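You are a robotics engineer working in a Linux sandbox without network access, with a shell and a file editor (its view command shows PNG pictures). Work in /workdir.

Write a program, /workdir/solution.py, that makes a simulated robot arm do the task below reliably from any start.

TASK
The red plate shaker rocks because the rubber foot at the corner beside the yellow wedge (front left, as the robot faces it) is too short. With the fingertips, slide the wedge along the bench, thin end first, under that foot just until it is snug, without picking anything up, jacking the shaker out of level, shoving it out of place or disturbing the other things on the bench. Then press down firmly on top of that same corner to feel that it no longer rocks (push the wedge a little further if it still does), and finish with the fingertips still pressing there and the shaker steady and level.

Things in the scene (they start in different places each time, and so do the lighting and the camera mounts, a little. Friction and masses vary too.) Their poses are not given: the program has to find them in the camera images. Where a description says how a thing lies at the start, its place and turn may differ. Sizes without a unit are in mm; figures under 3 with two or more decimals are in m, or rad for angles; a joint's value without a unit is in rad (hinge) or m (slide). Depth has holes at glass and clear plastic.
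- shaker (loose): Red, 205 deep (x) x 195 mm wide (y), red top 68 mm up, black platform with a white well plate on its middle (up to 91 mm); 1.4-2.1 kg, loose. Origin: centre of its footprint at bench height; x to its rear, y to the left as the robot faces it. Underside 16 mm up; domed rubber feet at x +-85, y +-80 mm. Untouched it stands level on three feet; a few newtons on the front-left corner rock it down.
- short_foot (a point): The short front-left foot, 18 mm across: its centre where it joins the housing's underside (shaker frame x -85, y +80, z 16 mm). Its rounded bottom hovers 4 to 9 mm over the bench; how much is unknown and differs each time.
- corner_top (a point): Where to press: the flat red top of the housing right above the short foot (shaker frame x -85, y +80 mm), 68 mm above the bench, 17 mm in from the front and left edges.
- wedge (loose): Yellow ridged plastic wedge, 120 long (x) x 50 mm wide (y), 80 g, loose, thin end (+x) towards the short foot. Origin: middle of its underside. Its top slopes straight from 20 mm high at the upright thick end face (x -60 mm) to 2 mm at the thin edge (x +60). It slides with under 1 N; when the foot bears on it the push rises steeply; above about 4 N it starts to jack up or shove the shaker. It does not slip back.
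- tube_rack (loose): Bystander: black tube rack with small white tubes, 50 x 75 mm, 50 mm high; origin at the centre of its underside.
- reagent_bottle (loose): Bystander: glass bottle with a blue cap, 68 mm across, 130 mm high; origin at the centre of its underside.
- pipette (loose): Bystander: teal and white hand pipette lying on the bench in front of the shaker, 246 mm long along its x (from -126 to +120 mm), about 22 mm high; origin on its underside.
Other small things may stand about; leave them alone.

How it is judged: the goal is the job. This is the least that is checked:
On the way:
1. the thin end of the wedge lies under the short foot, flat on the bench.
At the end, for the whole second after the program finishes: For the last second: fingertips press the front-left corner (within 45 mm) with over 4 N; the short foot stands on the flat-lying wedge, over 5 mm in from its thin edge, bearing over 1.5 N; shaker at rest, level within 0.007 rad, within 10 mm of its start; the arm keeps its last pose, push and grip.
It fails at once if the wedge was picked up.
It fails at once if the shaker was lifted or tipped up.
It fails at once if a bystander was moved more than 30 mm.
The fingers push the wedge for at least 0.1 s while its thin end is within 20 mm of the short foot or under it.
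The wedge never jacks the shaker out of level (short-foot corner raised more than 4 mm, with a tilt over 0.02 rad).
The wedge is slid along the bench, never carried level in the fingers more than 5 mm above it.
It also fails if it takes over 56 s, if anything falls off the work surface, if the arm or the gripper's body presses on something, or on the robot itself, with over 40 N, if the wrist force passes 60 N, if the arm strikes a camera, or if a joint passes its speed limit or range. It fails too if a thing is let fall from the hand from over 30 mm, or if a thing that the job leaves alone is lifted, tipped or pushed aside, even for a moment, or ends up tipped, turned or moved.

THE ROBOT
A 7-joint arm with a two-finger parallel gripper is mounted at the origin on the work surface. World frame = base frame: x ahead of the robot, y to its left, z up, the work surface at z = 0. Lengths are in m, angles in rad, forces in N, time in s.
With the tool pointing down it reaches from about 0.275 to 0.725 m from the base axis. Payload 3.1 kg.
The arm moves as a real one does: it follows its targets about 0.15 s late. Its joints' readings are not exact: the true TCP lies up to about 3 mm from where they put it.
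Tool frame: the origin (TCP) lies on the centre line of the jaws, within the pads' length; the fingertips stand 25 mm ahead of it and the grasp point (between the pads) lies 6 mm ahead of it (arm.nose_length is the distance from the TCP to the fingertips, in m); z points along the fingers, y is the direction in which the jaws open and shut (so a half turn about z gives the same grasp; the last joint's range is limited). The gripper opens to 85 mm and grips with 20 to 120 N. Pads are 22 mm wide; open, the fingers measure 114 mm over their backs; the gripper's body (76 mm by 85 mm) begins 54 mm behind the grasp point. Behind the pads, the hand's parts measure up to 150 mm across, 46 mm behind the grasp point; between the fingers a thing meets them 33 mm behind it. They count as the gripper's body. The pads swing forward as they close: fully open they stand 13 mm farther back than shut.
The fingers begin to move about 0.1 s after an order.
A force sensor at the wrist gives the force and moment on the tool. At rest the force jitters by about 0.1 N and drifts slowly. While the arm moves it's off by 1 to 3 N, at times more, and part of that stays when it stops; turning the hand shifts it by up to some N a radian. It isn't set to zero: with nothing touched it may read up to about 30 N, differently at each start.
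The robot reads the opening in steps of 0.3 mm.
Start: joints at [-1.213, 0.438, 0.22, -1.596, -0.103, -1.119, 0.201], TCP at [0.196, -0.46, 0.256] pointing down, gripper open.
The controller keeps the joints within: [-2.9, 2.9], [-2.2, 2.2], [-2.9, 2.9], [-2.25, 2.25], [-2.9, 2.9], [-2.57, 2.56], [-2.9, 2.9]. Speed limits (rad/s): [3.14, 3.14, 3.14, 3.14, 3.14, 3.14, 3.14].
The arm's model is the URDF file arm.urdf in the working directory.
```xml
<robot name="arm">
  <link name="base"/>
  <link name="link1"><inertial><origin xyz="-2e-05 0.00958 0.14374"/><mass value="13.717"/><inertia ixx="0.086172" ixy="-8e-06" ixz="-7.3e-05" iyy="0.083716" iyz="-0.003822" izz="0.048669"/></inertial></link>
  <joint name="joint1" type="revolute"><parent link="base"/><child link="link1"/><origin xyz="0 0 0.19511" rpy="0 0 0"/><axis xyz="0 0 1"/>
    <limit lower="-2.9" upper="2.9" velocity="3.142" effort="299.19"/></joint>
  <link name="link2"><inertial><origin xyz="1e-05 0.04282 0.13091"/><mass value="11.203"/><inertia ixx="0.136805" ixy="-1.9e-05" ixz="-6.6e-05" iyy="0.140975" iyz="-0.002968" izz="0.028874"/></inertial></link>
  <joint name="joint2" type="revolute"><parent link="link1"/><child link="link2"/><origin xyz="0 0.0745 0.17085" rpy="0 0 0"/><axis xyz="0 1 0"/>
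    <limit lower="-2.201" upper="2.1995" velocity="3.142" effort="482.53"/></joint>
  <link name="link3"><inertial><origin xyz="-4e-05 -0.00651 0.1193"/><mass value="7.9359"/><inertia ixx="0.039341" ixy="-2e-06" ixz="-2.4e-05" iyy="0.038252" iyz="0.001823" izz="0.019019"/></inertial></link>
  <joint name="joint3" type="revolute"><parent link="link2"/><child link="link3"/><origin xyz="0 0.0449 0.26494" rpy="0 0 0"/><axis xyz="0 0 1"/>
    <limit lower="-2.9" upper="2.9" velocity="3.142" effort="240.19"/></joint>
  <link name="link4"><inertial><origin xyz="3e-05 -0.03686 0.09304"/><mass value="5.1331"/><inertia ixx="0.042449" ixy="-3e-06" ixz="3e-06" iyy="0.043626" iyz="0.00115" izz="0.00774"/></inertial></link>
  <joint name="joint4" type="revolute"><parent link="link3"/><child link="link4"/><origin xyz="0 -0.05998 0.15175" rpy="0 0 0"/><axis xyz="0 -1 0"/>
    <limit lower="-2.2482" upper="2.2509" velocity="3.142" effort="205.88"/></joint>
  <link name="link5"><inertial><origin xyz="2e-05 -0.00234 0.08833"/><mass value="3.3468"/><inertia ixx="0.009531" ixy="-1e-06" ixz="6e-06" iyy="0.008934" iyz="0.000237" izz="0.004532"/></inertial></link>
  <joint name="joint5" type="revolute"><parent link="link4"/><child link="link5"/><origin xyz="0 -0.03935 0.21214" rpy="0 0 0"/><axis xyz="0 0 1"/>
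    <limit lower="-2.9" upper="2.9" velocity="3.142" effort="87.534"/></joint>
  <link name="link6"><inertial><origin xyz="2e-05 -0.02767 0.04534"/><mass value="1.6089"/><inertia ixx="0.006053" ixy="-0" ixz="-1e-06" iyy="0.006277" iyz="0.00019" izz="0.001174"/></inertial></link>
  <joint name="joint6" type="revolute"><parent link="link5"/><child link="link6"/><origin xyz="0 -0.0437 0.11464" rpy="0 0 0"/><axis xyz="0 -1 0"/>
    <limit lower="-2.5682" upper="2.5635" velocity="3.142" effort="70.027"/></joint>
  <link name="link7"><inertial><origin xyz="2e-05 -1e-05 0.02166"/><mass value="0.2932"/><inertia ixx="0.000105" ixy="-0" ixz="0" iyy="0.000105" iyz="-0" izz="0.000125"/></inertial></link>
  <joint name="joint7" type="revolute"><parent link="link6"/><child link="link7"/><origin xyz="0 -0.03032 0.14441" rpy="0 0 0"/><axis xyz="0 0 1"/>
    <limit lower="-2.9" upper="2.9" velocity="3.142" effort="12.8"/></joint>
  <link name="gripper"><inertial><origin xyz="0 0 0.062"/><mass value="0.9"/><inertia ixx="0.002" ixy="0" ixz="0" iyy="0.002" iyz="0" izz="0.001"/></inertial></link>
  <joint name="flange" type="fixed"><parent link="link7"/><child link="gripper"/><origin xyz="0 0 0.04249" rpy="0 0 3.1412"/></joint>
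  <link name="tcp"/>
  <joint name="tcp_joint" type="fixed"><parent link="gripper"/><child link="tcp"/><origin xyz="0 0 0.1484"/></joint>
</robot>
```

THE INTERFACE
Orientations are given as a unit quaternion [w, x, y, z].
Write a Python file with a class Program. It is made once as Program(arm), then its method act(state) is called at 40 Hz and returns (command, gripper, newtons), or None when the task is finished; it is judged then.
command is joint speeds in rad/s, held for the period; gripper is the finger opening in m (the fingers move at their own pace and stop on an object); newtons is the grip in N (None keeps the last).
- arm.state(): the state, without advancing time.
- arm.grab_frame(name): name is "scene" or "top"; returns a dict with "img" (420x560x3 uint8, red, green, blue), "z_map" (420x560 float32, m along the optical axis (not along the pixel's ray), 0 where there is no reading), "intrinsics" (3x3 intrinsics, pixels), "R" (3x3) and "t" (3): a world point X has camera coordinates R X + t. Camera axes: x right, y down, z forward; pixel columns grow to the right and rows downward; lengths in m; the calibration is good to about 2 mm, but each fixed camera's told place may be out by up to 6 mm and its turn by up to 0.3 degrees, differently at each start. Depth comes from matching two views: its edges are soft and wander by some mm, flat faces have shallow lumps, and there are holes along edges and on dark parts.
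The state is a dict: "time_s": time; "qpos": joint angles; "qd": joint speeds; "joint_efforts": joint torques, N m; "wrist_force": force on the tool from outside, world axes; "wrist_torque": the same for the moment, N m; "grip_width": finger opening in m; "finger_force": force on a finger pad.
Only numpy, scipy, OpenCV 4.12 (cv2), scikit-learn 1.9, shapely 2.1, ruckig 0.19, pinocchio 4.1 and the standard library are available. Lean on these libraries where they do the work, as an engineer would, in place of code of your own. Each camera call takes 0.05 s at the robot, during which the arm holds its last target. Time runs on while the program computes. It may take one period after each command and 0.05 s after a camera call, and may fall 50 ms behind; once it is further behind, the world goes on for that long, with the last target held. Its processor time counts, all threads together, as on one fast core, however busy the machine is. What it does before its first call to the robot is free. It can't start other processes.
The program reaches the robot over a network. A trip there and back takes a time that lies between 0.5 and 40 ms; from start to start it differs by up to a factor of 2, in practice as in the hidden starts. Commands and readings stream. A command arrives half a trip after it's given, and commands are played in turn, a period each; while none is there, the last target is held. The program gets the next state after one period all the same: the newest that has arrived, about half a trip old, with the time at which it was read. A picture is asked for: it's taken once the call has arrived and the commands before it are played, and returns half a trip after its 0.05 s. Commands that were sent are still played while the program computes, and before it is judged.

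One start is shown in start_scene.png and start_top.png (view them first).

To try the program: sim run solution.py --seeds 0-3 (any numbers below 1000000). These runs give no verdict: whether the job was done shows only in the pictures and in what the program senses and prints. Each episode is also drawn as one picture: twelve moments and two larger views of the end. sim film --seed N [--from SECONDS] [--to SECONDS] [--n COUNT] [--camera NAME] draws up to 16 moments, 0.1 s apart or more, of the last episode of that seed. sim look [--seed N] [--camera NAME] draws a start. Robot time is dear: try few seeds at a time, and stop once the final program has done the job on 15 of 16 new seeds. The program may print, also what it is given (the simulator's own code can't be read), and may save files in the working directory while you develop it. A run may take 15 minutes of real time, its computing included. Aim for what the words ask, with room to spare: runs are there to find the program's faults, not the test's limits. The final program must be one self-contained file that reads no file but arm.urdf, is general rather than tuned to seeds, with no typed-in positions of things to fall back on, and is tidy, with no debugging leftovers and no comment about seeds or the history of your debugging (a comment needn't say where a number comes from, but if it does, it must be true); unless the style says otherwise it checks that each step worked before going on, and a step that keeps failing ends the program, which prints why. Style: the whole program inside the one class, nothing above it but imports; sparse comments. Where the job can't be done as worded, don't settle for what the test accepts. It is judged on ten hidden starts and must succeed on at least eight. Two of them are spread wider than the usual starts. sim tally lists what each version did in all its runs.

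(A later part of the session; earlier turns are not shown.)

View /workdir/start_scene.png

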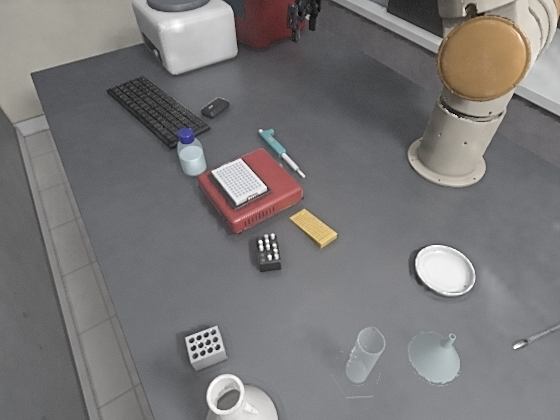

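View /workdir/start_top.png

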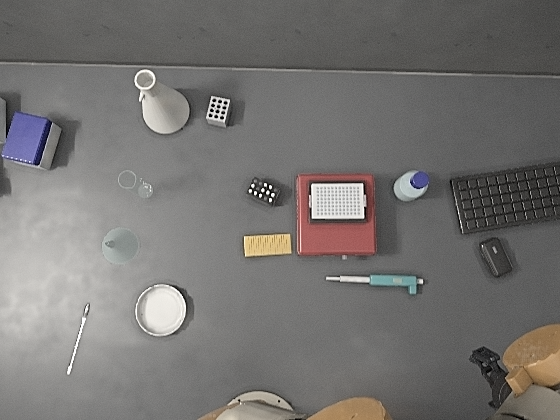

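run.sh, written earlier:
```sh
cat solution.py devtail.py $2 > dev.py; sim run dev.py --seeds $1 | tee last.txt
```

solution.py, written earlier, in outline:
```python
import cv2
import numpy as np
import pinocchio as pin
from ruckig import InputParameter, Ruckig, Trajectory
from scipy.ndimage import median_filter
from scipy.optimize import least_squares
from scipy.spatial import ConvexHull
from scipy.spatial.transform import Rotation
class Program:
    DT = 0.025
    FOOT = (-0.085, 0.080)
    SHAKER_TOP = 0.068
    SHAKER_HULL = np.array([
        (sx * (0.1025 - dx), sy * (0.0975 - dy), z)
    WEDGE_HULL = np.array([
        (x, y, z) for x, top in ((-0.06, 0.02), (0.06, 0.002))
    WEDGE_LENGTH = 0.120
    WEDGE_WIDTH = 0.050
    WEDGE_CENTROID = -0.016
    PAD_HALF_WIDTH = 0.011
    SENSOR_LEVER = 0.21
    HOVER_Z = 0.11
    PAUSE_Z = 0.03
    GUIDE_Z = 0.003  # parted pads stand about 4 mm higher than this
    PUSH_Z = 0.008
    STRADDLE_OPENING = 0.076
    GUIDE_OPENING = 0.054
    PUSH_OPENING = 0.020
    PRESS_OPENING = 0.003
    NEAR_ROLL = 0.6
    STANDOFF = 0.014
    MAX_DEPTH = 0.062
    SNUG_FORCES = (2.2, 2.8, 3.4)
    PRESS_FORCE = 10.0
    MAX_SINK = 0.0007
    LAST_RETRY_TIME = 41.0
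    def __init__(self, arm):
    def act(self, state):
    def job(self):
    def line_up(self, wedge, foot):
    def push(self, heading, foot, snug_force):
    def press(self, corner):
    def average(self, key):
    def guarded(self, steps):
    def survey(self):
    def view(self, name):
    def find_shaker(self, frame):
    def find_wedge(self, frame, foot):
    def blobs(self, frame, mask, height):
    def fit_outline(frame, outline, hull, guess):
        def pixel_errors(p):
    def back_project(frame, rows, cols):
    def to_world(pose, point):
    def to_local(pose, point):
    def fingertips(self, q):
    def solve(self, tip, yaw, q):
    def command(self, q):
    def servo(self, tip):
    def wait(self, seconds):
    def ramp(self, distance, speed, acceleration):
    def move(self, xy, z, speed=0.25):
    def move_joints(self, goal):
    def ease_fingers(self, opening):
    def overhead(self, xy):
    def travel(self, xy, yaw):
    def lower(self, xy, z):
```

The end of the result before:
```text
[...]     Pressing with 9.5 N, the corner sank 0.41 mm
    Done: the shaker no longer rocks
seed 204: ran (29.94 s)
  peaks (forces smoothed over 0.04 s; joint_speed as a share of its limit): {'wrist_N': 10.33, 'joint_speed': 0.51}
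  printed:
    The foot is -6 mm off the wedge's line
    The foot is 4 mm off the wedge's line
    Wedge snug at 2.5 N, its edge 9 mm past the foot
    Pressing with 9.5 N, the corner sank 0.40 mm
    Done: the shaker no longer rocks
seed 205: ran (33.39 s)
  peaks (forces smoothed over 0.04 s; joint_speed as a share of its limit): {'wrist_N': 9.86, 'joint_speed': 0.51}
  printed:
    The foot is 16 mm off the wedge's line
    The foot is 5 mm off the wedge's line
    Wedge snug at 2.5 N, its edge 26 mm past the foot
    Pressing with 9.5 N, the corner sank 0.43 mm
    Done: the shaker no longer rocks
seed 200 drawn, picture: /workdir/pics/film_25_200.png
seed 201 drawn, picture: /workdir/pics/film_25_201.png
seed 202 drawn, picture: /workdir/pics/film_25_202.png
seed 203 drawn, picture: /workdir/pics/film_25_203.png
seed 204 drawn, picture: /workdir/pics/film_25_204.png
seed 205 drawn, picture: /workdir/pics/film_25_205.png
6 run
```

```bash
cd /workdir; cat > d2.py <<'E'
import pickle,sys,numpy as np
np.set_printoptions(precision=2,suppress=True,linewidth=200,floatmode='fixed',sign=' ')
L,_=pickle.load(open(sys.argv[1],'rb'))
P=[l for l in L if l['tip'][2]<.0115 and abs(l['grip_width']-.02)<.001];z=P[15]
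for l in P[15::6]:print('%.2f'%l['time_s'],l['tip']*1e3,l['wrist_force']-z['wrist_force'],(l['wrist_torque']-z['wrist_torque'])/.21,'%.2f'%l['finger_force'])
E
for s in 204 202; do bash run.sh $s; python3 d2.py $(grep -o 'data/log.*pkl' last.txt); done
```

View /workdir/pics/film_25_204.png

```text
seed 204: ran (29.94 s)
  peaks (forces smoothed over 0.04 s; joint_speed as a share of its limit): {'wrist_N': 10.33, 'joint_speed': 0.51}
  printed:
    The foot is -6 mm off the wedge's line
    The foot is 4 mm off the wedge's line
    Wedge snug at 2.5 N, its edge 9 mm past the foot
    Pressing with 9.5 N, the corner sank 0.40 mm
    Done: the shaker no longer rocks
    data/log_125053.pkl
seed 204 drawn, picture: /workdir/pics/film_26_204.png
1 run
16.26 [ 592.92  189.83    7.29] [ 0.00  0.00  0.00] [ 0.00  0.00  0.00] 0.00
16.41 [ 592.94  189.87    7.29] [ 0.26 -0.05  0.08] [ 0.03 -0.04 -0.04] 0.00
16.56 [ 592.94  189.85    7.29] [ 0.18  0.01  0.35] [ 0.01 -0.03 -0.05] 0.00
16.71 [ 592.84  189.84    7.16] [ 0.13  0.45  0.66] [ 0.06 -0.02 -0.00] 0.00
16.86 [ 591.64  188.81    6.26] [-0.01  0.08  0.29] [ 0.01  0.03 -0.02] 0.00
17.01 [ 591.53  185.18    5.43] [ 0.29  0.05  0.70] [ 0.06 -0.01 -0.03] 0.00
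17.16 [ 591.85  180.04    4.73] [-0.03  0.57 -0.05] [ 0.08 -0.02  0.00] 0.00
17.31 [ 592.95  176.86    6.14] [ 0.90  0.65  0.30] [ 0.27  0.02 -0.02] 0.06
17.46 [ 593.34  174.12    6.96] [ 0.30  0.26  0.18] [ 0.24 -0.00  0.01] 0.07
17.61 [ 593.45  171.21    7.16] [ 0.04  0.20  0.06] [ 0.19  0.06 -0.01] 0.07
17.76 [ 593.57  168.26    7.25] [ 0.44  0.80 -0.25] [ 0.23  0.01  0.00] 0.07
17.91 [ 593.66  165.30    7.29] [ 0.01  0.20  0.06] [ 0.24  0.01 -0.01] 0.07
18.06 [ 593.74  162.33    7.30] [ 0.36  0.53 -0.06] [ 0.16  0.03  0.00] 0.07
18.21 [ 593.81  159.35    7.30] [ 0.01  0.77 -0.45] [ 0.20  0.02 -0.01] 0.07
18.36 [ 593.91  156.36    7.32] [-0.04  0.21  0.32] [ 0.21  0.03  0.01] 0.07
18.51 [ 593.98  153.82    7.31] [ 0.32  0.22 -0.07] [ 0.18  0.02 -0.00] 0.07
18.66 [ 594.03  151.86    7.32] [ 0.06  0.35  0.12] [ 0.22  0.01  0.00] 0.08
18.81 [ 594.07  150.35    7.31] [ 0.20  0.16  0.11] [ 0.23 -0.01 -0.01] 0.08
18.96 [ 594.10  149.13    7.30] [-0.09  0.27  0.32] [ 0.26  0.03  0.02] 0.09
19.11 [ 594.15  148.06    7.31] [ 0.17  0.33  0.02] [ 0.24 -0.01  0.01] 0.09
19.26 [ 594.18  146.99    7.32] [ 0.11  0.34  0.17] [ 0.25 -0.00  0.04] 0.10
19.41 [ 594.19  145.93    7.31] [-0.22  0.59  0.02] [ 0.26  0.05  0.03] 0.10
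19.56 [ 594.23  144.87    7.31] [-0.11  1.05 -0.02] [ 0.28  0.07 -0.00] 0.10
19.71 [ 594.26  143.88    7.31] [-0.09  0.77  0.49] [ 0.53  0.06 -0.01] 0.24
19.86 [ 594.29  143.01    7.31] [-0.22  0.93  0.47] [ 1.03  0.10  0.03] 0.48
20.01 [ 594.32  142.15    7.31] [ 0.07  1.94  0.62] [ 1.57  0.12  0.05] 0.76
20.16 [ 594.35  141.66    7.31] [-0.07  2.15  0.45] [ 2.00  0.11  0.03] 0.99
20.31 [ 594.33  141.32    7.30] [-0.09  2.40  0.53] [ 2.16  0.07  0.05] 1.08
20.46 [ 594.34  140.99    7.30] [-0.31  2.59  0.53] [ 2.11  0.12  0.07] 1.01
20.61 [ 594.34  140.84    7.30] [-0.19  2.91  0.95] [ 2.60  0.12  0.06] 1.30
20.76 [ 594.35  140.68    7.31] [-0.14  3.05  0.69] [ 2.66  0.09  0.06] 1.31
20.91 [ 594.35  140.69    7.30] [-0.00  2.88  0.59] [ 2.54  0.06  0.04] 1.25
21.06 [ 594.33  140.70    7.30] [ 0.05  2.94  0.64] [ 2.51  0.05  0.09] 1.24
21.21 [ 594.35  140.70    7.30] [ 0.04  2.89  0.25] [ 2.59 -0.07  0.20] 1.27
21.36 [ 594.57  143.75    7.72] [-0.43 -0.05 -0.48] [ 0.02 -0.03 -0.02] 0.00
21.51 [ 595.32  148.55    9.10] [-0.14  0.30  0.38] [ 0.10  0.01 -0.01] 0.00
21.66 [ 595.16  149.31    9.33] [-0.07  0.07  0.06] [ 0.04  0.01 -0.02] 0.00
21.81 [ 593.84  149.22    9.25] [ 0.60  0.74  0.27] [ 0.08 -0.15 -0.02] 0.00
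seed 202: ran (33.05 s)
  peaks (forces smoothed over 0.04 s; joint_speed as a share of its limit): {'wrist_N': 10.19, 'joint_speed': 0.51}
  printed:
    The foot is 12 mm off the wedge's line
    The foot is 5 mm off the wedge's line
    Wedge snug at 1.7 N, its edge 24 mm past the foot
    Pressing with 9.7 N, the corner sank 0.41 mm
    Done: the shaker no longer rocks
    data/log_394196.pkl
seed 202 drawn, picture: /workdir/pics/film_27_202.png
1 run
16.19 [ 501.15   58.28    7.41] [ 0.00  0.00  0.00] [ 0.00  0.00  0.00] 0.00
16.34 [ 501.15   58.30    7.40] [-0.16  0.17 -0.29] [-0.02 -0.01  0.02] 0.00
16.49 [ 501.17   58.28    7.41] [-0.18  0.02 -0.17] [-0.01  0.02  0.04] 0.00
16.64 [ 501.23   57.77    7.39] [ 0.02  0.18 -0.03] [ 0.11 -0.03  0.00] 0.00
16.79 [ 500.88   54.56    7.04] [ 0.15 -0.11 -0.03] [-0.01  0.01  0.04] 0.00
16.94 [ 500.72   51.74    6.72] [ 0.22  0.23 -0.29] [ 0.01 -0.04  0.03] 0.00
17.09 [ 500.52   48.79    6.45] [-0.23  0.35 -0.07] [-0.00 -0.00 -0.00] 0.00
17.24 [ 500.30   45.91    6.15] [-0.02 -0.50 -0.64] [ 0.03 -0.03  0.05] 0.00
17.39 [ 500.13   43.03    5.89] [-0.11 -0.22 -0.31] [ 0.25 -0.05  0.07] 0.14
17.54 [ 500.39   39.78    6.22] [ 0.19 -0.06 -0.23] [ 0.18  0.01  0.04] 0.07
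17.69 [ 501.07   36.79    7.03] [ 0.06  0.03 -0.55] [ 0.15 -0.02  0.00] 0.07
17.84 [ 501.26   33.79    7.27] [ 0.12 -0.58 -0.62] [ 0.19  0.02  0.03] 0.08
17.99 [ 501.34   30.76    7.34] [-0.07 -0.08 -0.13] [ 0.19 -0.03  0.01] 0.07
18.14 [ 501.40   27.76    7.37] [-0.28  0.00 -0.57] [ 0.18  0.01  0.05] 0.07
18.29 [ 501.44   24.75    7.40] [-0.51  0.24 -0.77] [ 0.17 -0.03 -0.00] 0.07
18.44 [ 501.47   21.74    7.39] [-0.19  0.77 -0.89] [ 0.15 -0.00  0.04] 0.07
18.59 [ 501.51   18.75    7.41] [ 0.10  0.54 -0.32] [ 0.15 -0.04  0.01] 0.07
18.74 [ 501.52   15.76    7.40] [-0.31  0.12 -0.14] [ 0.14 -0.01  0.05] 0.07
18.89 [ 501.54   12.76    7.40] [-0.05  0.01 -0.47] [ 0.18 -0.04  0.03] 0.07
19.04 [ 501.57    9.76    7.39] [ 0.31  0.07 -0.50] [ 0.13 -0.09  0.03] 0.07
19.19 [ 501.60    6.77    7.41] [-0.32  0.05 -0.59] [ 0.18 -0.00  0.04] 0.07
19.34 [ 501.62    3.77    7.40] [-0.11  0.16 -0.17] [ 0.17 -0.00  0.03] 0.07
19.49 [ 501.65    0.78    7.41] [-0.14  0.08 -0.54] [ 0.14 -0.03  0.03] 0.07
19.64 [501.66  -1.89   7.40] [-0.12 -0.14 -0.54] [ 0.16 -0.05  0.04] 0.07
19.79 [501.69  -3.94   7.40] [ 0.03 -0.66 -0.39] [ 0.17 -0.02  0.04] 0.08
19.94 [501.71  -5.53   7.40] [ 0.19 -0.03 -0.55] [ 0.16 -0.01  0.01] 0.08
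20.09 [501.73  -6.81   7.41] [-0.16 -0.10 -0.31] [ 0.17 -0.02  0.01] 0.09
20.24 [501.73  -7.85   7.40] [ 0.00  0.06 -0.72] [ 0.18 -0.00  0.03] 0.09
20.39 [501.75  -8.92   7.41] [ 0.04 -0.19 -0.03] [ 0.18 -0.01  0.03] 0.09
20.54 [501.75  -9.99   7.41] [-0.11  0.35 -0.72] [ 0.19 -0.01  0.03] 0.10
20.69 [501.75 -11.04   7.39] [-0.07  0.08 -0.35] [ 0.19 -0.01 -0.02] 0.10
20.84 [501.77 -12.10   7.40] [ 0.20  0.16 -0.37] [ 0.20 -0.00  0.04] 0.10
20.99 [501.80 -13.16   7.41] [-0.29 -0.02 -0.48] [ 0.22 -0.02  0.04] 0.10
21.14 [501.81 -14.20   7.41] [ 0.14  0.19 -0.25] [ 0.22  0.01  0.05] 0.11
21.29 [501.81 -15.24   7.40] [ 0.05  0.21 -0.18] [ 0.22 -0.02 -0.02] 0.11
21.44 [501.83 -16.31   7.40] [-0.04  0.12  0.01] [ 0.23 -0.04  0.06] 0.12
21.59 [501.83 -17.34   7.39] [-0.20 -0.07 -0.15] [ 0.28  0.02  0.04] 0.13
21.74 [501.82 -18.39   7.38] [-0.46 -0.19 -0.11] [ 0.26 -0.04 -0.03] 0.13
21.89 [501.83 -19.44   7.37] [ 0.06  0.05 -0.36] [ 0.29 -0.04  0.00] 0.13
22.04 [501.82 -20.50   7.36] [-0.10  0.07 -0.05] [ 0.24 -0.05  0.01] 0.13
22.19 [501.81 -21.56   7.35] [ 0.09  0.36 -0.23] [ 0.25 -0.02  0.05] 0.13
22.34 [501.79 -22.61   7.33] [-0.01  0.14 -0.36] [ 0.27 -0.05  0.04] 0.13
22.49 [501.79 -23.67   7.33] [ 0.09 -0.01 -0.48] [ 0.22 -0.03  0.05] 0.13
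22.64 [501.77 -24.72   7.31] [ 0.23  0.05 -0.15] [ 0.24 -0.02  0.01] 0.13
22.79 [501.73 -25.78   7.29] [-0.10  0.26 -0.02] [ 0.25 -0.02  0.04] 0.13
22.94 [501.70 -26.81   7.27] [ 0.07  0.45 -0.06] [ 0.39 -0.03  0.04] 0.19
23.09 [501.74 -27.72   7.27] [-0.11  0.53  0.26] [ 0.93 -0.01  0.06] 0.47
23.24 [501.73 -28.63   7.25] [-0.22  1.56  0.88] [ 1.45 -0.01  0.06] 0.75
23.39 [501.71 -29.19   7.24] [-0.26  1.58  1.03] [ 1.87 -0.02  0.03] 0.97
23.54 [501.74 -29.49   7.26] [-0.12  2.01  1.09] [ 2.09 -0.02  0.09] 1.08
23.69 [501.70 -29.82   7.24] [-0.18  2.19  0.96] [ 2.12 -0.02  0.10] 1.02
23.84 [501.70 -29.94   7.25] [ 0.06  2.12  1.25] [ 2.30 -0.06  0.13] 1.19
23.99 [501.52 -30.01   7.28] [-0.38  1.69 -0.03] [ 1.72  0.13  0.14] 0.85
24.14 [501.68 -30.05   7.31] [-0.15  1.16 -1.07] [ 1.46  0.04  0.10] 0.72
24.29 [501.77 -30.03   7.33] [-0.18  1.24 -0.99] [ 1.48  0.11  0.09] 0.69
24.44 [501.76 -29.48   7.42] [-0.26 -1.25 -0.82] [-0.33  0.05  0.04] 0.00
24.59 [502.24 -22.26   7.37] [-0.32  0.49 -0.48] [ 0.18 -0.05 -0.01] 0.00
24.74 [502.31 -20.07   7.39] [ 0.04 -0.23 -0.47] [ 0.05  0.01 -0.00] 0.00
24.89 [502.18 -20.03   7.49] [ 0.03 -0.23 -0.59] [ 0.01 -0.03  0.05] 0.00
25.04 [501.11 -20.02  11.49] [-0.23  0.00 -1.52] [ 0.01 -0.04  0.02] 0.00
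```

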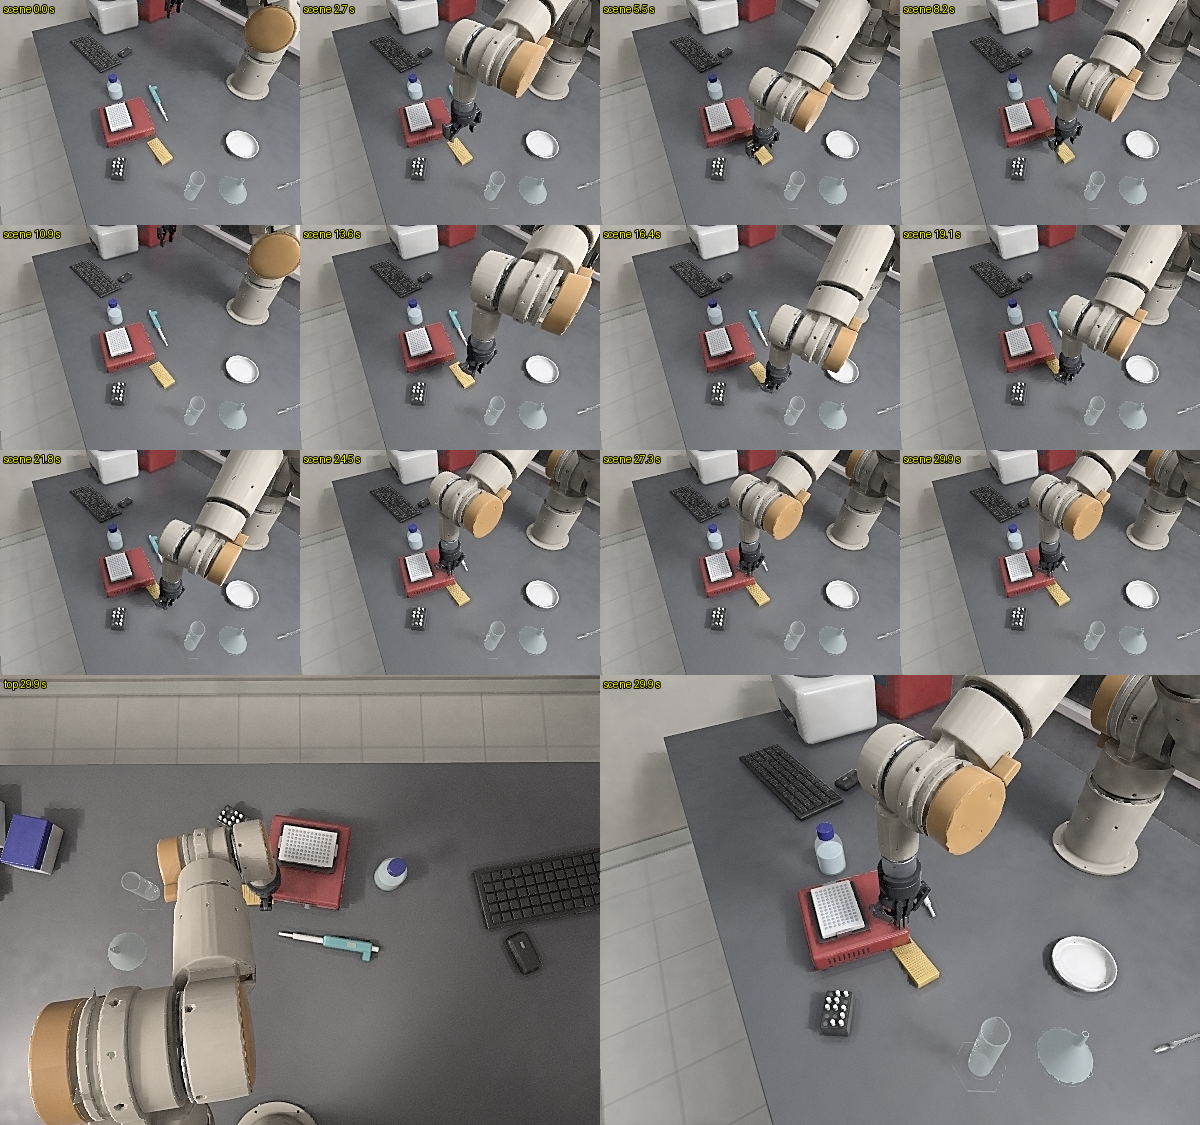

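```bash
cd /workdir; cat > v6.py <<'E'
import pickle,numpy as np,cv2
from solution import Program,Rotation
class A:
    nose_length=.025
    def state(s):return dict(qpos=[-1.213,0.438,0.22,-1.596,-0.103,-1.119,0.201])
p=Program(A());fr=pickle.load(open('data/log_125053.pkl','rb'))[1];o=[]
for f in fr[::2]:
    s=p.find_shaker(f);foot=p.to_world(s,p.FOOT);w=p.find_wedge(f,foot);print(s,w,p.to_local(w,foot))
    im=cv2.resize(f['img'][...,::-1],None,fx=5,fy=5,interpolation=cv2.INTER_CUBIC)
    for q,H in((s,p.SHAKER_HULL),(w,p.WEDGE_HULL)):
        u=((Rotation.from_euler('z',q[2]).apply(H)+[*q[:2],0])@f['R'].T+f['t'])@f['intrinsics'].T
        cv2.polylines(im,[cv2.convexHull(np.int32((u[:,:2]/u[:,2:]+.5)*5))],True,(0,255,0),1)
    o.append(im[550:1200,800:1750])
cv2.imwrite('pics/o.png',np.hstack(o))
E
python3 v6.py
```

View /workdir/pics/o.png

```text
[ 0.6739216 -0.0721161 -0.1639167] [ 0.60737644  0.10667492 -1.54635297] [ 0.08586293 -0.00636125]
[ 0.67401855 -0.07208953 -0.16342961] [ 0.59695352  0.10641926 -1.54202203] [0.08588831 0.0037444 ]
```

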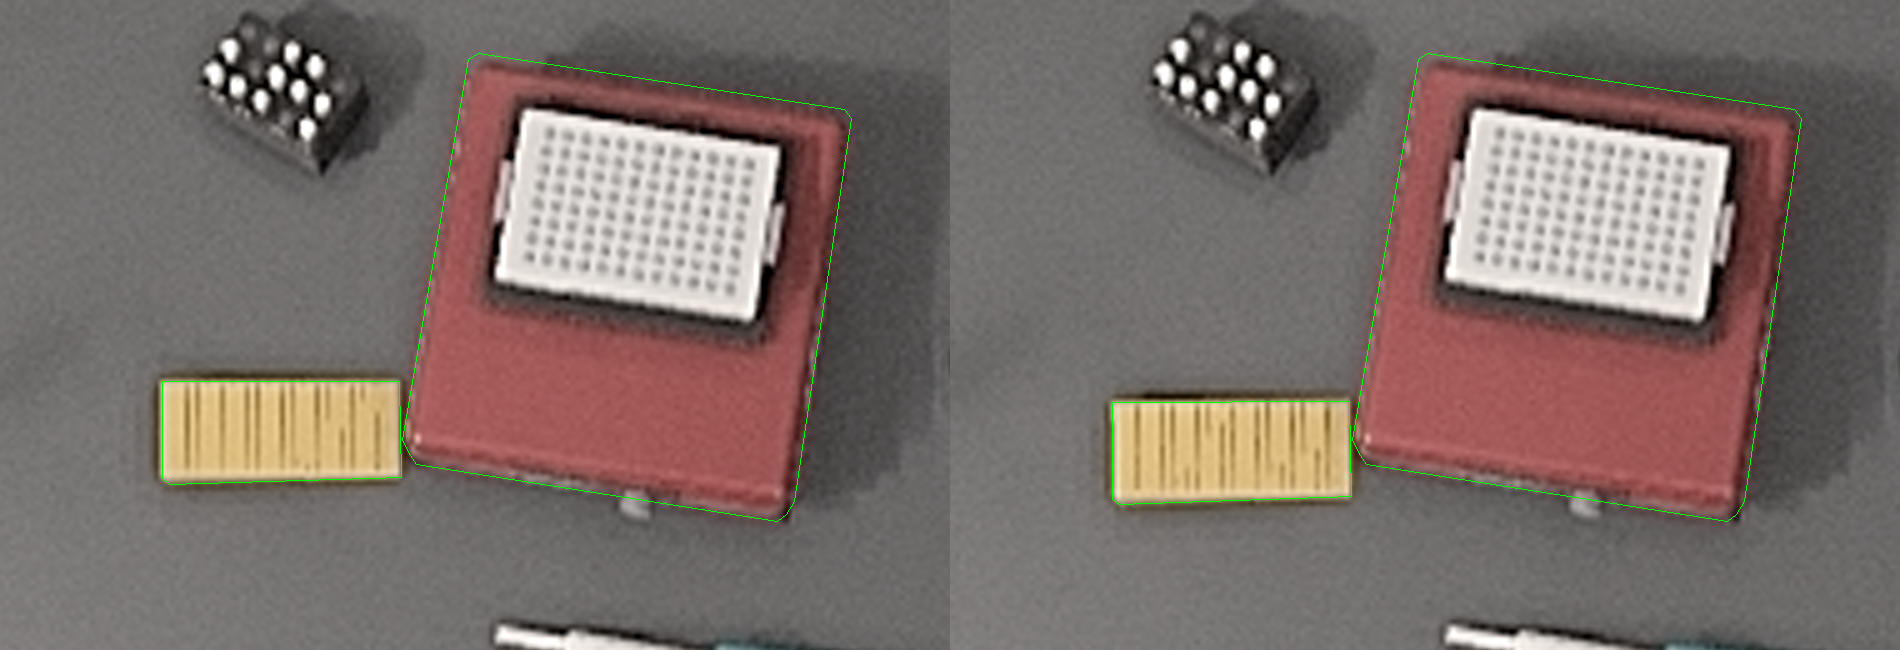

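```bash
cd /workdir; sim run solution.py --seeds 206-210 | tee a.txt; [ $(grep -c Done a.txt) = 5 ] && sim run solution.py --seeds 211-215
```

```text
seed 206: ran (25.95 s)
  peaks (forces smoothed over 0.04 s; joint_speed as a share of its limit): {'wrist_N': 10.42, 'joint_speed': 0.51}
  printed:
    The foot is 5 mm off the wedge's line
    Wedge snug at 2.6 N, its edge 44 mm past the foot
    Pressing with 9.8 N, the corner sank 0.35 mm
    Done: the shaker no longer rocks
seed 207: ran (36.18 s)
  peaks (forces smoothed over 0.04 s; joint_speed as a share of its limit): {'wrist_N': 10.13, 'joint_speed': 0.51}
  printed:
    The foot is -7 mm off the wedge's line
    The foot is 9 mm off the wedge's line
    Wedge snug at 2.6 N, its edge 40 mm past the foot
    Pressing with 9.8 N, the corner sank 0.35 mm
    Done: the shaker no longer rocks
seed 208: ran (25.76 s)
  peaks (forces smoothed over 0.04 s; joint_speed as a share of its limit): {'wrist_N': 10.45, 'joint_speed': 0.51}
  printed:
    The foot is 4 mm off the wedge's line
    Wedge snug at 2.7 N, its edge 41 mm past the foot
    Pressing with 9.7 N, the corner sank 0.32 mm
    Done: the shaker no longer rocks
seed 209: ran (33.08 s)
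  peaks (forces smoothed over 0.04 s; joint_speed as a share of its limit): {'wrist_N': 10.22, 'joint_speed': 0.51}
  printed:
    The foot is 11 mm off the wedge's line
    The foot is 3 mm off the wedge's line
    Wedge snug at 2.4 N, its edge 10 mm past the foot
    Pressing with 9.5 N, the corner sank 0.38 mm
    Done: the shaker no longer rocks
seed 210: ran (32.1 s)
  peaks (forces smoothed over 0.04 s; joint_speed as a share of its limit): {'wrist_N': 10.01, 'joint_speed': 0.51}
  printed:
    The foot is -15 mm off the wedge's line
    The foot is 6 mm off the wedge's line
    Wedge snug at 2.5 N, its edge 12 mm past the foot
    Pressing with 9.8 N, the corner sank 0.38 mm
    Done: the shaker no longer rocks
seed 206 drawn, picture: /workdir/pics/film_32_206.png
seed 207 drawn, picture: /workdir/pics/film_32_207.png
seed 208 drawn, picture: /workdir/pics/film_32_208.png
seed 209 drawn, picture: /workdir/pics/film_32_209.png
seed 210 drawn, picture: /workdir/pics/film_32_210.png
5 run
seed 211: ran (23.28 s)
  peaks (forces smoothed over 0.04 s; joint_speed as a share of its limit): {'wrist_N': 10.62, 'joint_speed': 0.51}
  printed:
    The foot is 5 mm off the wedge's line
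    Wedge snug at 2.4 N, its edge 22 mm past the foot
    Pressing with 9.9 N, the corner sank 0.44 mm
    Done: the shaker no longer rocks
seed 212: ran (34.99 s)
  peaks (forces smoothed over 0.04 s; joint_speed as a share of its limit): {'wrist_N': 10.44, 'joint_speed': 0.51}
  printed:
    The foot is 22 mm off the wedge's line
    The foot is 5 mm off the wedge's line
    Wedge snug at 2.6 N, its edge 21 mm past the foot
    Pressing with 9.8 N, the corner sank 0.41 mm
    Done: the shaker no longer rocks
seed 213: ran (23.41 s)
  peaks (forces smoothed over 0.04 s; joint_speed as a share of its limit): {'wrist_N': 10.14, 'joint_speed': 0.51}
  printed:
    The foot is 4 mm off the wedge's line
    Wedge snug at 2.5 N, its edge 23 mm past the foot
    Pressing with 9.4 N, the corner sank 0.37 mm
    Done: the shaker no longer rocks
seed 214: ran (35.03 s)
  peaks (forces smoothed over 0.04 s; joint_speed as a share of its limit): {'wrist_N': 10.11, 'joint_speed': 0.51}
  printed:
    The foot is -8 mm off the wedge's line
    The foot is 4 mm off the wedge's line
    Wedge snug at 2.5 N, its edge 25 mm past the foot
    Pressing with 9.7 N, the corner sank 0.42 mm
    Done: the shaker no longer rocks
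seed 215: ran (23.61 s)
  peaks (forces smoothed over 0.04 s; joint_speed as a share of its limit): {'wrist_N': 9.95, 'joint_speed': 0.51}
  printed:
    The foot is -4 mm off the wedge's line
    Wedge snug at 2.3 N, its edge 33 mm past the foot
    Pressing with 9.7 N, the corner sank 0.43 mm
    Done: the shaker no longer rocks
seed 211 drawn, picture: /workdir/pics/film_37_211.png
seed 212 drawn, picture: /workdir/pics/film_37_212.png
seed 213 drawn, picture: /workdir/pics/film_37_213.png
seed 214 drawn, picture: /workdir/pics/film_37_214.png
seed 215 drawn, picture: /workdir/pics/film_37_215.png
5 run
```

```bash
cd /workdir; python3 - <<'E'
import cv2,glob,numpy as np
T=[]
for s in range(200,216):
    im=cv2.imread(sorted(glob.glob(f'pics/film_*_{s}.png'))[0]);a=im[:225,:300];b=im[450:675,900:1200]
    d=np.clip(cv2.absdiff(a,b).astype(int)*3,0,255).astype(np.uint8)
    t=np.hstack([x[55:,70:280] for x in(a,b,d)]);cv2.putText(t,str(s),(3,14),0,.5,(0,255,255));T.append(t)
T+=[T[0]*0]*2
cv2.imwrite('pics/sum.png',np.vstack([np.hstack(T[i:i+3]) for i in range(0,18,3)]))
E
cat solution.py; sim tally
```

View /workdir/pics/sum.png

```text
import cv2
import numpy as np
import pinocchio as pin
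from ruckig import InputParameter, Ruckig, Trajectory
from scipy.ndimage import median_filter
from scipy.optimize import least_squares
from scipy.spatial import ConvexHull
from scipy.spatial.transform import Rotation


class Program:
    """Lines the wedge up, pushes it snug by feel, then presses the corner to test it.

    Steps are generators of joint speeds. Poses on the bench are (x, y, yaw).
    """

    DT = 0.025

    FOOT = (-0.085, 0.080)
    SHAKER_TOP = 0.068
    SHAKER_HULL = np.array([
        (sx * (0.1025 - dx), sy * (0.0975 - dy), z)
        for sx in (-1, 1) for sy in (-1, 1)
        for dx, dy, z in ((0, 0.004, 0.016), (0.004, 0, 0.016), (0, 0.004, 0.064),
                          (0.004, 0, 0.064), (0.004, 0.004, 0.068))])
    WEDGE_HULL = np.array([
        (x, y, z) for x, top in ((-0.06, 0.02), (0.06, 0.002))
        for y in (-0.025, 0.025) for z in (0, top)])
    WEDGE_LENGTH = 0.120
    WEDGE_WIDTH = 0.050
    WEDGE_CENTROID = -0.016
    PAD_HALF_WIDTH = 0.011
    SENSOR_LEVER = 0.21

    HOVER_Z = 0.11
    PAUSE_Z = 0.03
    GUIDE_Z = 0.003  # parted pads stand about 4 mm higher than this
    PUSH_Z = 0.008
    STRADDLE_OPENING = 0.076
    GUIDE_OPENING = 0.054
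    PUSH_OPENING = 0.020
    PRESS_OPENING = 0.003
    NEAR_ROLL = 0.6

    STANDOFF = 0.014
    MAX_DEPTH = 0.062
    SNUG_FORCES = (2.2, 2.8, 3.4)
    PRESS_FORCE = 10.0
    MAX_SINK = 0.0007
    LAST_RETRY_TIME = 41.0

    def __init__(self, arm):
        cv2.setNumThreads(1)
        self.arm = arm
        self.model = pin.buildModelFromUrdf("arm.urdf")
        self.data = self.model.createData()
        self.tcp = self.model.getFrameId("tcp")
        self.state = arm.state()
        self.q = np.array(self.state["qpos"])
        self.home = self.q.copy()
        self.tip = self.home_tip = self.fingertips(self.q)
        self.yaw = 0.0
        self.opening = self.STRADDLE_OPENING
        self.steps = self.job()

    def act(self, state):
        self.state = state
        try:
            return next(self.steps), self.opening, 20.0
        except StopIteration:
            return None
        except RuntimeError as reason:
            print(f"Stopped: {reason}")
            return None

    # The job

    def job(self):
        wedge, foot = yield from self.survey()
        for tolerance in (0.006, 0.010):
            if abs(self.to_local(wedge, foot)[1]) > tolerance:
                yield from self.line_up(wedge, foot)
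                yield from self.stand_clear()
                wedge, foot = yield from self.survey()
        if abs(self.to_local(wedge, foot)[1]) > 0.014:
            raise RuntimeError("the wedge will not line up with the short foot")

        heading = np.array([np.cos(wedge[2]), np.sin(wedge[2])])
        behind = wedge[:2] - heading * (self.WEDGE_LENGTH / 2 + self.PAD_HALF_WIDTH + self.STANDOFF)
        self.opening = self.PUSH_OPENING
        yield from self.travel(behind, wedge[2])
        for snug_force in self.SNUG_FORCES:
            self.opening = self.PUSH_OPENING
            yield from self.lower(behind, self.PUSH_Z)
            yield from self.push(heading, foot, snug_force)
            behind = self.tip[:2] - heading * 0.010
            yield from self.move(behind, self.PUSH_Z, speed=0.04)
            yield from self.wait(0.2)
            yield from self.move(behind, self.HOVER_Z)
            sink = yield from self.press(foot)
            if sink < self.MAX_SINK:
                print("Done: the shaker no longer rocks")
                return
            if snug_force == self.SNUG_FORCES[-1] or self.state["time_s"] > self.LAST_RETRY_TIME:
                break
            yield from self.move(foot, self.SHAKER_TOP + 0.004, speed=0.01)
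            yield from self.move(foot, self.HOVER_Z)
        raise RuntimeError("the shaker still rocks, with no tries or time left")

    def line_up(self, wedge, foot):
        """Nudges the wedge sideways between parted fingers, which never squeeze it."""
        offset = self.to_local(wedge, foot)[1]
        slack = np.sign(offset) * (self.GUIDE_OPENING - self.WEDGE_WIDTH) / 2
        start = self.to_world(wedge, (self.WEDGE_CENTROID, 0))
        end = self.to_world(wedge, (self.WEDGE_CENTROID, offset + slack))
        self.opening = self.STRADDLE_OPENING
        yield from self.travel(start, wedge[2])
        yield from self.lower(start, self.GUIDE_Z)
        yield from self.guarded(self.ease_fingers(self.GUIDE_OPENING))
        yield from self.guarded(self.move(end, self.GUIDE_Z, speed=0.02))
        yield from self.wait(0.2)
        yield from self.ease_fingers(self.GUIDE_OPENING + 0.012)
        yield from self.move(end, self.HOVER_Z)

    def push(self, heading, foot, snug_force):
        """Pushes the thick end, ever slower, until the foot bears on the wedge."""
        zero = yield from self.average("wrist_torque")
        # The wrist moment shows a sideways push with far less noise than the force does.
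        axis = np.array([-heading[1], heading[0], 0]) / self.SENSOR_LEVER
        readings = [0.0, 0.0]
        while True:
            readings.append((self.state["wrist_torque"] - zero) @ axis)
            force = np.median(readings[-3:])
            tip = self.fingertips(self.state["qpos"])
            depth = (tip[:2] - foot) @ heading + self.PAD_HALF_WIDTH + self.WEDGE_LENGTH
            if force > snug_force:
                break
            if depth > self.MAX_DEPTH:
                raise RuntimeError("the wedge never met the short foot")
            speed = min(np.interp(depth, [-0.010, 0.0], [0.020, 0.007]),
                        np.interp(force, [0.3, 0.6, 1.3], [0.020, 0.007, 0.002]))
            yield self.servo(self.tip + np.r_[heading, 0] * speed * self.DT)
        if depth < 0:
            raise RuntimeError("the wedge is stuck short of the foot")
        force = ((yield from self.average("wrist_torque")) - zero) @ axis
        print(f"Wedge snug at {force:.1f} N, its edge {depth * 1000:.0f} mm past the foot")

    def press(self, corner):
        """Presses on the corner and returns how far it sank from first touch to full force."""
        self.opening = self.PRESS_OPENING
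        yield from self.move(corner, self.HOVER_Z)
        yield from self.move(corner, self.SHAKER_TOP + 0.007, speed=0.06)
        zero = yield from self.average("wrist_force")
        heights, forces = [self.tip[2]], [0.0]
        held = 0.0
        while held < 0.8 * self.PRESS_FORCE:
            force = held
            while force < 0.9 * self.PRESS_FORCE:
                if self.tip[2] < self.SHAKER_TOP - 0.016:
                    raise RuntimeError("found nothing firm to press on")
                speed = np.interp(force, [1, 6], [0.0025, 0.0005])
                yield self.servo(self.tip - [0, 0, speed * self.DT])
                force = (self.state["wrist_force"] - zero)[2]
                forces.append(force)
                heights.append(self.fingertips(self.state["qpos"])[2])
            held = ((yield from self.average("wrist_force")) - zero)[2]
        touch = np.flatnonzero(median_filter(forces, 5, mode="nearest") < 0.7)[-1]
        sink = heights[touch] - heights[-1]
        print(f"Pressing with {held:.1f} N, the corner sank {sink * 1000:.2f} mm")
        return sink

    # Feeling

    def average(self, key):
        """A wrist reading, averaged once the arm has come to rest."""
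        yield from self.wait(0.3)
        readings = []
        for speeds in self.wait(0.25):
            yield speeds
            readings.append(self.state[key])
        return np.mean(readings, axis=0)

    def guarded(self, steps):
        """Runs the steps, but backs off upwards and gives up if the hand meets something."""
        zero = self.state["wrist_force"]
        for speeds in steps:
            yield speeds
            if np.linalg.norm(self.state["wrist_force"] - zero) > 10:
                yield from self.move(self.tip[:2], self.HOVER_Z)
                raise RuntimeError("the fingers met something beside the wedge")

    # Seeing

    def survey(self):
        """Wedge pose and short foot: their relation from above, their place from both cameras."""
        for _ in range(4):
            yield from self.wait(0.1)
            top = self.view("top")
            shaker = self.find_shaker(top)
            if shaker is None:
                continue
            foot = self.to_world(shaker, self.FOOT)
            wedge = self.find_wedge(top, foot)
            if wedge is None:
                continue
            second = self.find_wedge(self.view("scene"), foot)
            shift = np.zeros(3)
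            if second is not None and np.linalg.norm((second - wedge)[:2]) < 0.025:
                shift[:2] = (second - wedge)[:2] / 2
            print(f"The foot is {self.to_local(wedge, foot)[1] * 1000:.0f} mm off the wedge's line")
            return wedge + shift, foot + shift[:2]
        raise RuntimeError(f"cannot see the {'shaker' if shaker is None else 'wedge'}")

    def view(self, name):
        """A frame with colour masks, corrected so that the bench is grey and lies at z = 0."""
        frame = dict(self.arm.grab_frame(name))
        rows, cols = np.nonzero(frame["z_map"][::4, ::4])
        points = self.back_project(frame, 4 * rows, 4 * cols)
        bench = np.abs(points[:, 2]) < 0.02
        tint = np.median(frame["img"][4 * rows[bench], 4 * cols[bench]], axis=0)
        image = np.uint8(np.clip(frame["img"] * (tint.mean() / tint), 0, 255))
        points = points[bench]
        points = points[np.linalg.norm(points - np.median(points, axis=0), axis=1) < 0.55]
        basis = np.c_[points[:, :2], np.ones(len(points))]
        plane = least_squares(lambda c: basis @ c - points[:, 2], np.zeros(3),
                              loss="cauchy", f_scale=0.003).x
        centre = -frame["R"].T @ frame["t"]
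        centre[2] -= plane @ [centre[0], centre[1], 1]
        frame["R"] = frame["R"] @ Rotation.from_rotvec([plane[1], -plane[0], 0]).as_matrix()
        frame["t"] = -frame["R"] @ centre
        hue, sat, val = cv2.split(cv2.cvtColor(image, cv2.COLOR_RGB2HSV))
        frame["red"] = np.uint8(((hue < 8) | (hue > 168)) & (sat > 60) & (val > 45))
        frame["yellow"] = np.uint8((hue > 14) & (hue < 34) & (sat > 55) & (val > 100))
        return frame

    def find_shaker(self, frame):
        for points, outline in self.blobs(frame, frame["red"], self.SHAKER_TOP):
            centre, _, angle = cv2.minAreaRect(points[:, :2].astype(np.float32))
            yaw = np.radians((angle + 45) % 90 - 45)
            pose = self.fit_outline(frame, outline, self.SHAKER_HULL, (*centre, yaw))
            if pose is not None:
                return pose
        return None

    def find_wedge(self, frame, foot):
        # Where the housing may hide the thin end, the outline is not the wedge's own.
        housing = cv2.dilate(frame["red"], np.ones((7, 7)))
        for points, outline in self.blobs(frame, frame["yellow"], 0.011):
            outline = outline[housing[outline[:, 1], outline[:, 0]] == 0]
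            if len(outline) < 40:
                continue
            centre = np.median(points[:, :2], axis=0)
            axis = np.linalg.eigh(np.cov(points[:, :2].T))[1][:, 1]
            axis *= np.sign(axis @ (foot - centre))
            guess = (*centre, np.arctan2(axis[1], axis[0]))
            pose = self.fit_outline(frame, outline, self.WEDGE_HULL, guess)
            if pose is not None and np.linalg.norm(foot - centre) < 0.3:
                return pose
        return None

    def blobs(self, frame, mask, height):
        """World points and pixel outline of each patch near that height, largest first."""
        mask = cv2.morphologyEx(mask, cv2.MORPH_CLOSE, np.ones((3, 3)))
        _, labels, stats, _ = cv2.connectedComponentsWithStats(mask)
        areas = stats[:, cv2.CC_STAT_AREA]
        for label in np.argsort(-areas[1:]) + 1:
            if areas[label] < 300:
                return
            patch = (labels == label).astype(np.uint8)
            points = self.back_project(frame, *np.nonzero(patch * frame["z_map"]))
            points = points[np.abs(points[:, 2] - height) < 0.02]
            if len(points) > 0.4 * areas[label]:
                contours, _ = cv2.findContours(patch, cv2.RETR_EXTERNAL, cv2.CHAIN_APPROX_NONE)
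                yield points, contours[0][:, 0]

    @staticmethod
    def fit_outline(frame, outline, hull, guess):
        """The pose at which the hull's silhouette matches the outline, or None."""
        def pixel_errors(p):
            world = Rotation.from_euler("z", p[2]).apply(hull) + [p[0], p[1], 0]
            image = (world @ frame["R"].T + frame["t"]) @ frame["intrinsics"].T
            edges = ConvexHull(image[:, :2] / image[:, 2:]).equations
            return (outline @ edges[:, :2].T + edges[:, 2]).max(axis=1) + p[3]

        fit = least_squares(pixel_errors, [*guess, 0.3], loss="cauchy", f_scale=0.7,
                            x_scale=[0.002, 0.002, 0.02, 1])
        matches = np.mean(np.abs(fit.fun) < 1.5) > 0.6 and abs(fit.x[3]) < 2
        return fit.x[:3] if matches else None

    @staticmethod
    def back_project(frame, rows, cols):
        rays = np.c_[cols, rows, np.ones(len(rows))] @ np.linalg.inv(frame["intrinsics"]).T
        return (rays * frame["z_map"][rows, cols, None] - frame["t"]) @ frame["R"]

    @staticmethod
    def to_world(pose, point):
        c, s = np.cos(pose[2]), np.sin(pose[2])
        return pose[:2] + np.array([[c, -s], [s, c]]) @ point

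    @staticmethod
    def to_local(pose, point):
        c, s = np.cos(pose[2]), np.sin(pose[2])
        return np.array([[c, s], [-s, c]]) @ (point - pose[:2])

    # Moving

    def fingertips(self, q):
        pin.framesForwardKinematics(self.model, self.data, np.asarray(q))
        return self.data.oMf[self.tcp].act(np.array([0, 0, self.arm.nose_length]))

    def solve(self, tip, yaw, q):
        """Joints near q with the fingertips at tip; the hand leans out a little at full reach."""
        radius = np.hypot(tip[0], tip[1])
        lean = np.clip((radius - 0.70) / 0.4, 0, 0.15) * np.array([tip[1], -tip[0], 0]) / radius
        turn = (Rotation.from_rotvec(lean) * Rotation.from_euler("xz", [np.pi, yaw])).as_matrix()
        goal = tip - turn[:, 2] * self.arm.nose_length
        for _ in range(100):
            jac = pin.computeFrameJacobian(self.model, self.data, q, self.tcp,
                                           pin.LOCAL_WORLD_ALIGNED)
            now = pin.updateFramePlacement(self.model, self.data, self.tcp)
            error = np.r_[goal - now.translation, pin.log3(turn @ now.rotation.T)]
            if np.linalg.norm(error) < 1e-6:
                if np.all(np.abs(q) < self.model.upperPositionLimit - 0.05):
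                    return q
                break
            step = jac.T @ np.linalg.solve(jac @ jac.T + 1e-5 * np.eye(6), error)
            q = q + step * min(1, 0.2 / np.abs(step).max())
        raise RuntimeError(f"cannot reach {np.round(tip, 3)}")

    def command(self, q):
        speeds = np.clip((q - self.q) / self.DT, -2.0, 2.0)
        self.q = self.q + speeds * self.DT
        return speeds

    def servo(self, tip):
        self.tip = tip
        return self.command(self.solve(tip, self.yaw, self.q))

    def wait(self, seconds):
        for _ in range(round(seconds / self.DT)):
            yield np.zeros(7)

    def ramp(self, distance, speed, acceleration):
        """Share of a jerk-limited rest-to-rest move that is done after each period."""
        if distance < 1e-6:
            return
        plan, path = InputParameter(1), Trajectory(1)
        plan.target_position = [distance]
        plan.max_velocity = [speed]
        plan.max_acceleration = [acceleration]
        plan.max_jerk = [6 * acceleration]
        Ruckig(1).calculate(plan, path)
        for t in np.arange(self.DT, path.duration + self.DT, self.DT):
            yield path.at_time(min(t, path.duration))[0][0] / distance

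    def move(self, xy, z, speed=0.25):
        start = self.tip
        line = np.r_[xy, z] - start
        for share in self.ramp(np.linalg.norm(line), speed, 1.0):
            yield self.servo(start + share * line)

    def move_joints(self, goal):
        start = self.q
        for share in self.ramp(np.abs(goal - start).max(), 1.6, 4.0):
            yield self.command(start + share * (goal - start))
        self.tip = self.fingertips(self.q)

    def ease_fingers(self, opening):
        start = self.opening
        for share in self.ramp(abs(opening - start), 0.04, 0.5):
            self.opening = start + share * (opening - start)
            yield np.zeros(7)
        yield from self.wait(0.1)

    def overhead(self, xy):
        """A point within reach, about over xy, at the starting height."""
        radius = np.linalg.norm(xy)
        return np.r_[xy * np.clip(radius, 0.45, 0.66) / radius, self.home_tip[2]]

    def travel(self, xy, yaw):
        """Swings in from the starting pose, high up, with the jaws across yaw."""
        near = self.home.copy()
        near[0] += np.arctan2(xy[1], xy[0]) - np.arctan2(self.home_tip[1], self.home_tip[0])
        # Close to the base, a rolled forearm keeps the elbow off its limit.
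        near[4] = np.interp(np.linalg.norm(xy), [0.40, 0.55], [self.NEAR_ROLL, 0.0])
        near[2] = -near[4]
        pin.framesForwardKinematics(self.model, self.data, near)
        tool_x = self.data.oMf[self.tcp].rotation[:, 0]
        tool_yaw = np.arctan2(tool_x[1], tool_x[0])
        self.yaw = yaw + np.pi * np.round((tool_yaw - yaw) / np.pi)
        near[6] += tool_yaw - self.yaw
        yield from self.move_joints(self.solve(self.overhead(xy), self.yaw, near))

    def lower(self, xy, z):
        """Brings the fingertips down to the bench, taking out the arm's sag on the way."""
        yield from self.move(xy, self.HOVER_Z)
        yield from self.move(xy, self.PAUSE_Z)
        yield from self.wait(0.35)
        self.q = np.array(self.state["qpos"])
        self.tip = self.fingertips(self.q)
        yield from self.move(xy, self.PAUSE_Z)
        yield from self.guarded(self.move(xy, z, speed=0.025))

    def stand_clear(self):
        """Goes back to the starting pose, out of both cameras' way."""
        high = self.overhead(self.tip[:2])
        yield from self.move(high[:2], high[2])
        yield from self.move_joints(self.home)
version 1, grab.py: 8 runs, on seeds 0-7; peak wrist force 0 N, highest fall 0 mm, largest shift of a thing to be left alone 0 mm
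version 2, dev.py: 1 runs, on seeds 7; peak wrist force 17 N, highest fall 0 mm, largest shift of a thing to be left alone 0 mm
version 3, dev.py: 3 runs, on seeds 0-2; peak wrist force 11 N, highest fall 0 mm, largest shift of a thing to be left alone 0 mm
version 4, dev.py: 1 runs, on seeds 1; peak wrist force 10 N, highest fall 0 mm, largest shift of a thing to be left alone 0 mm
version 5, dev.py: 1 runs, on seeds 2; peak wrist force 11 N, highest fall 0 mm, largest shift of a thing to be left alone 0 mm
version 6, solution.py: 5 runs, on seeds 100-104; peak wrist force 10 N, highest fall 0 mm, largest shift of a thing to be left alone 0 mm
version 7, solution.py as it stands: 16 runs, on seeds 200-215; peak wrist force 11 N, highest fall 0 mm, largest shift of a thing to be left alone 0 mm
version 8, dev.py: 2 runs, on seeds 202,204; peak wrist force 10 N, highest fall 0 mm, largest shift of a thing to be left alone 0 mm
```

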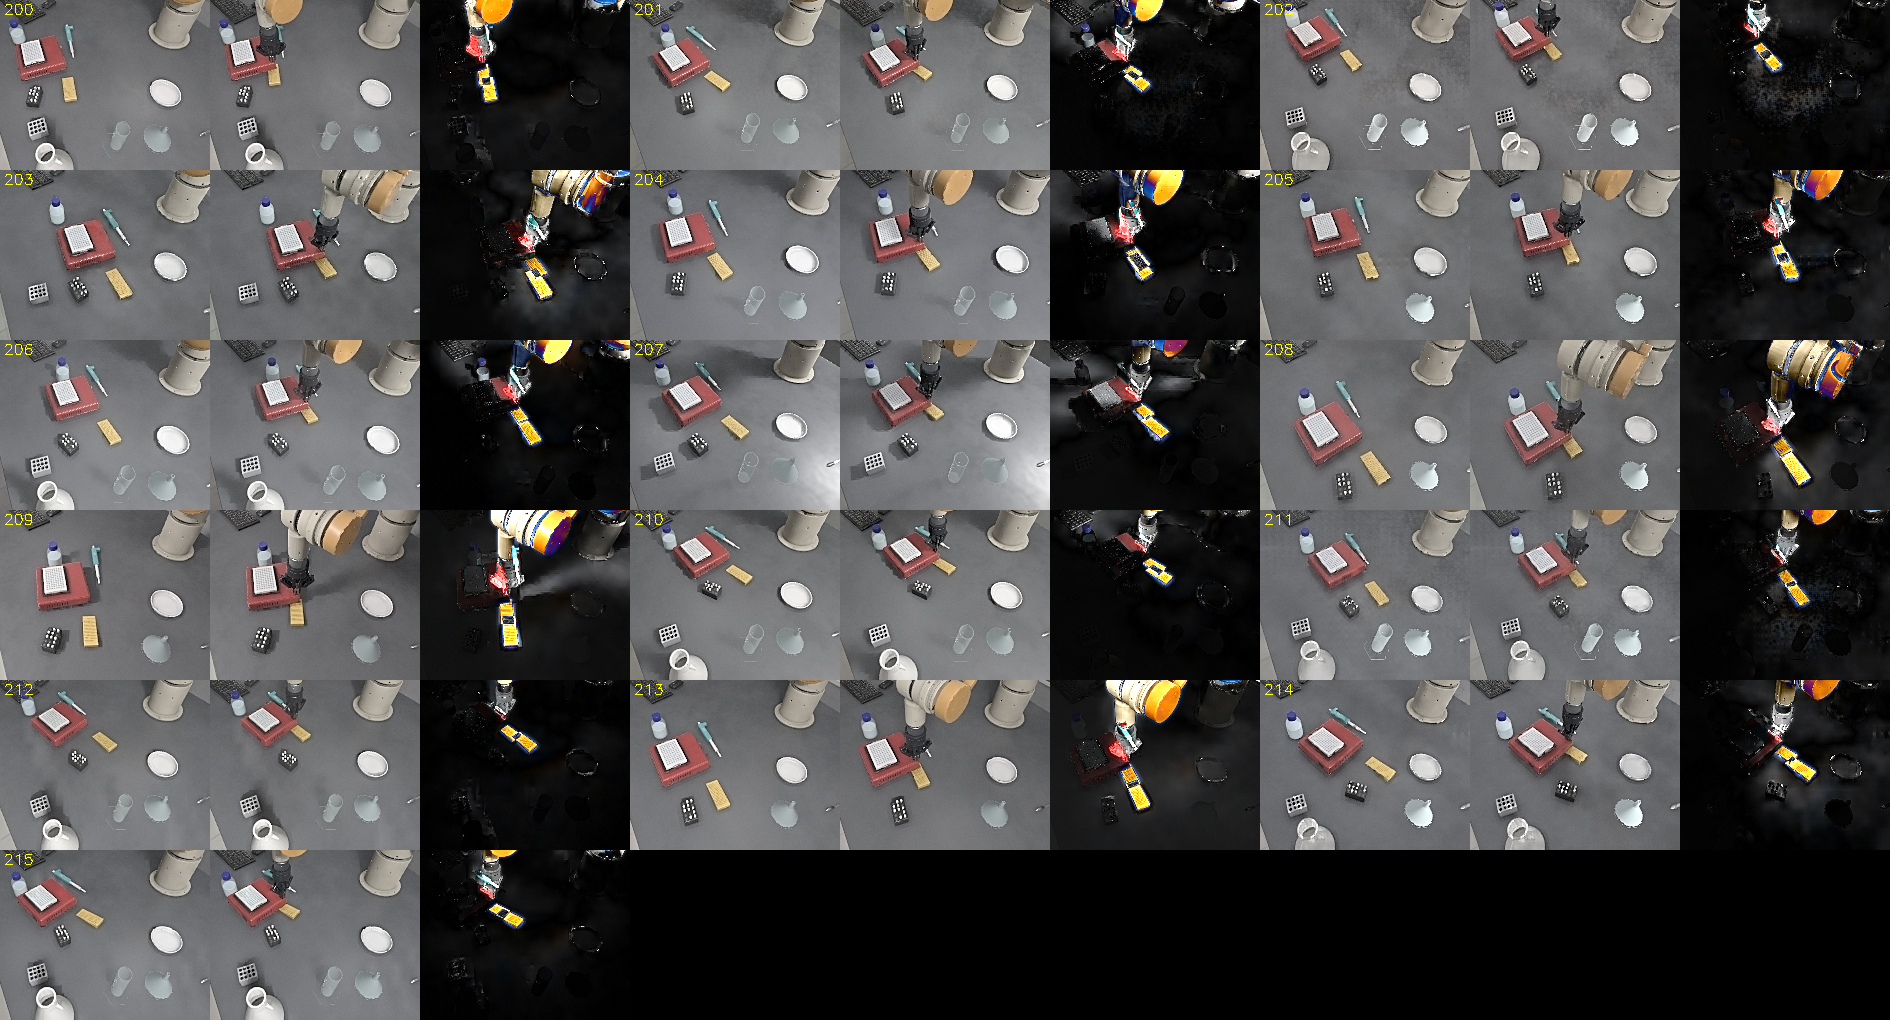

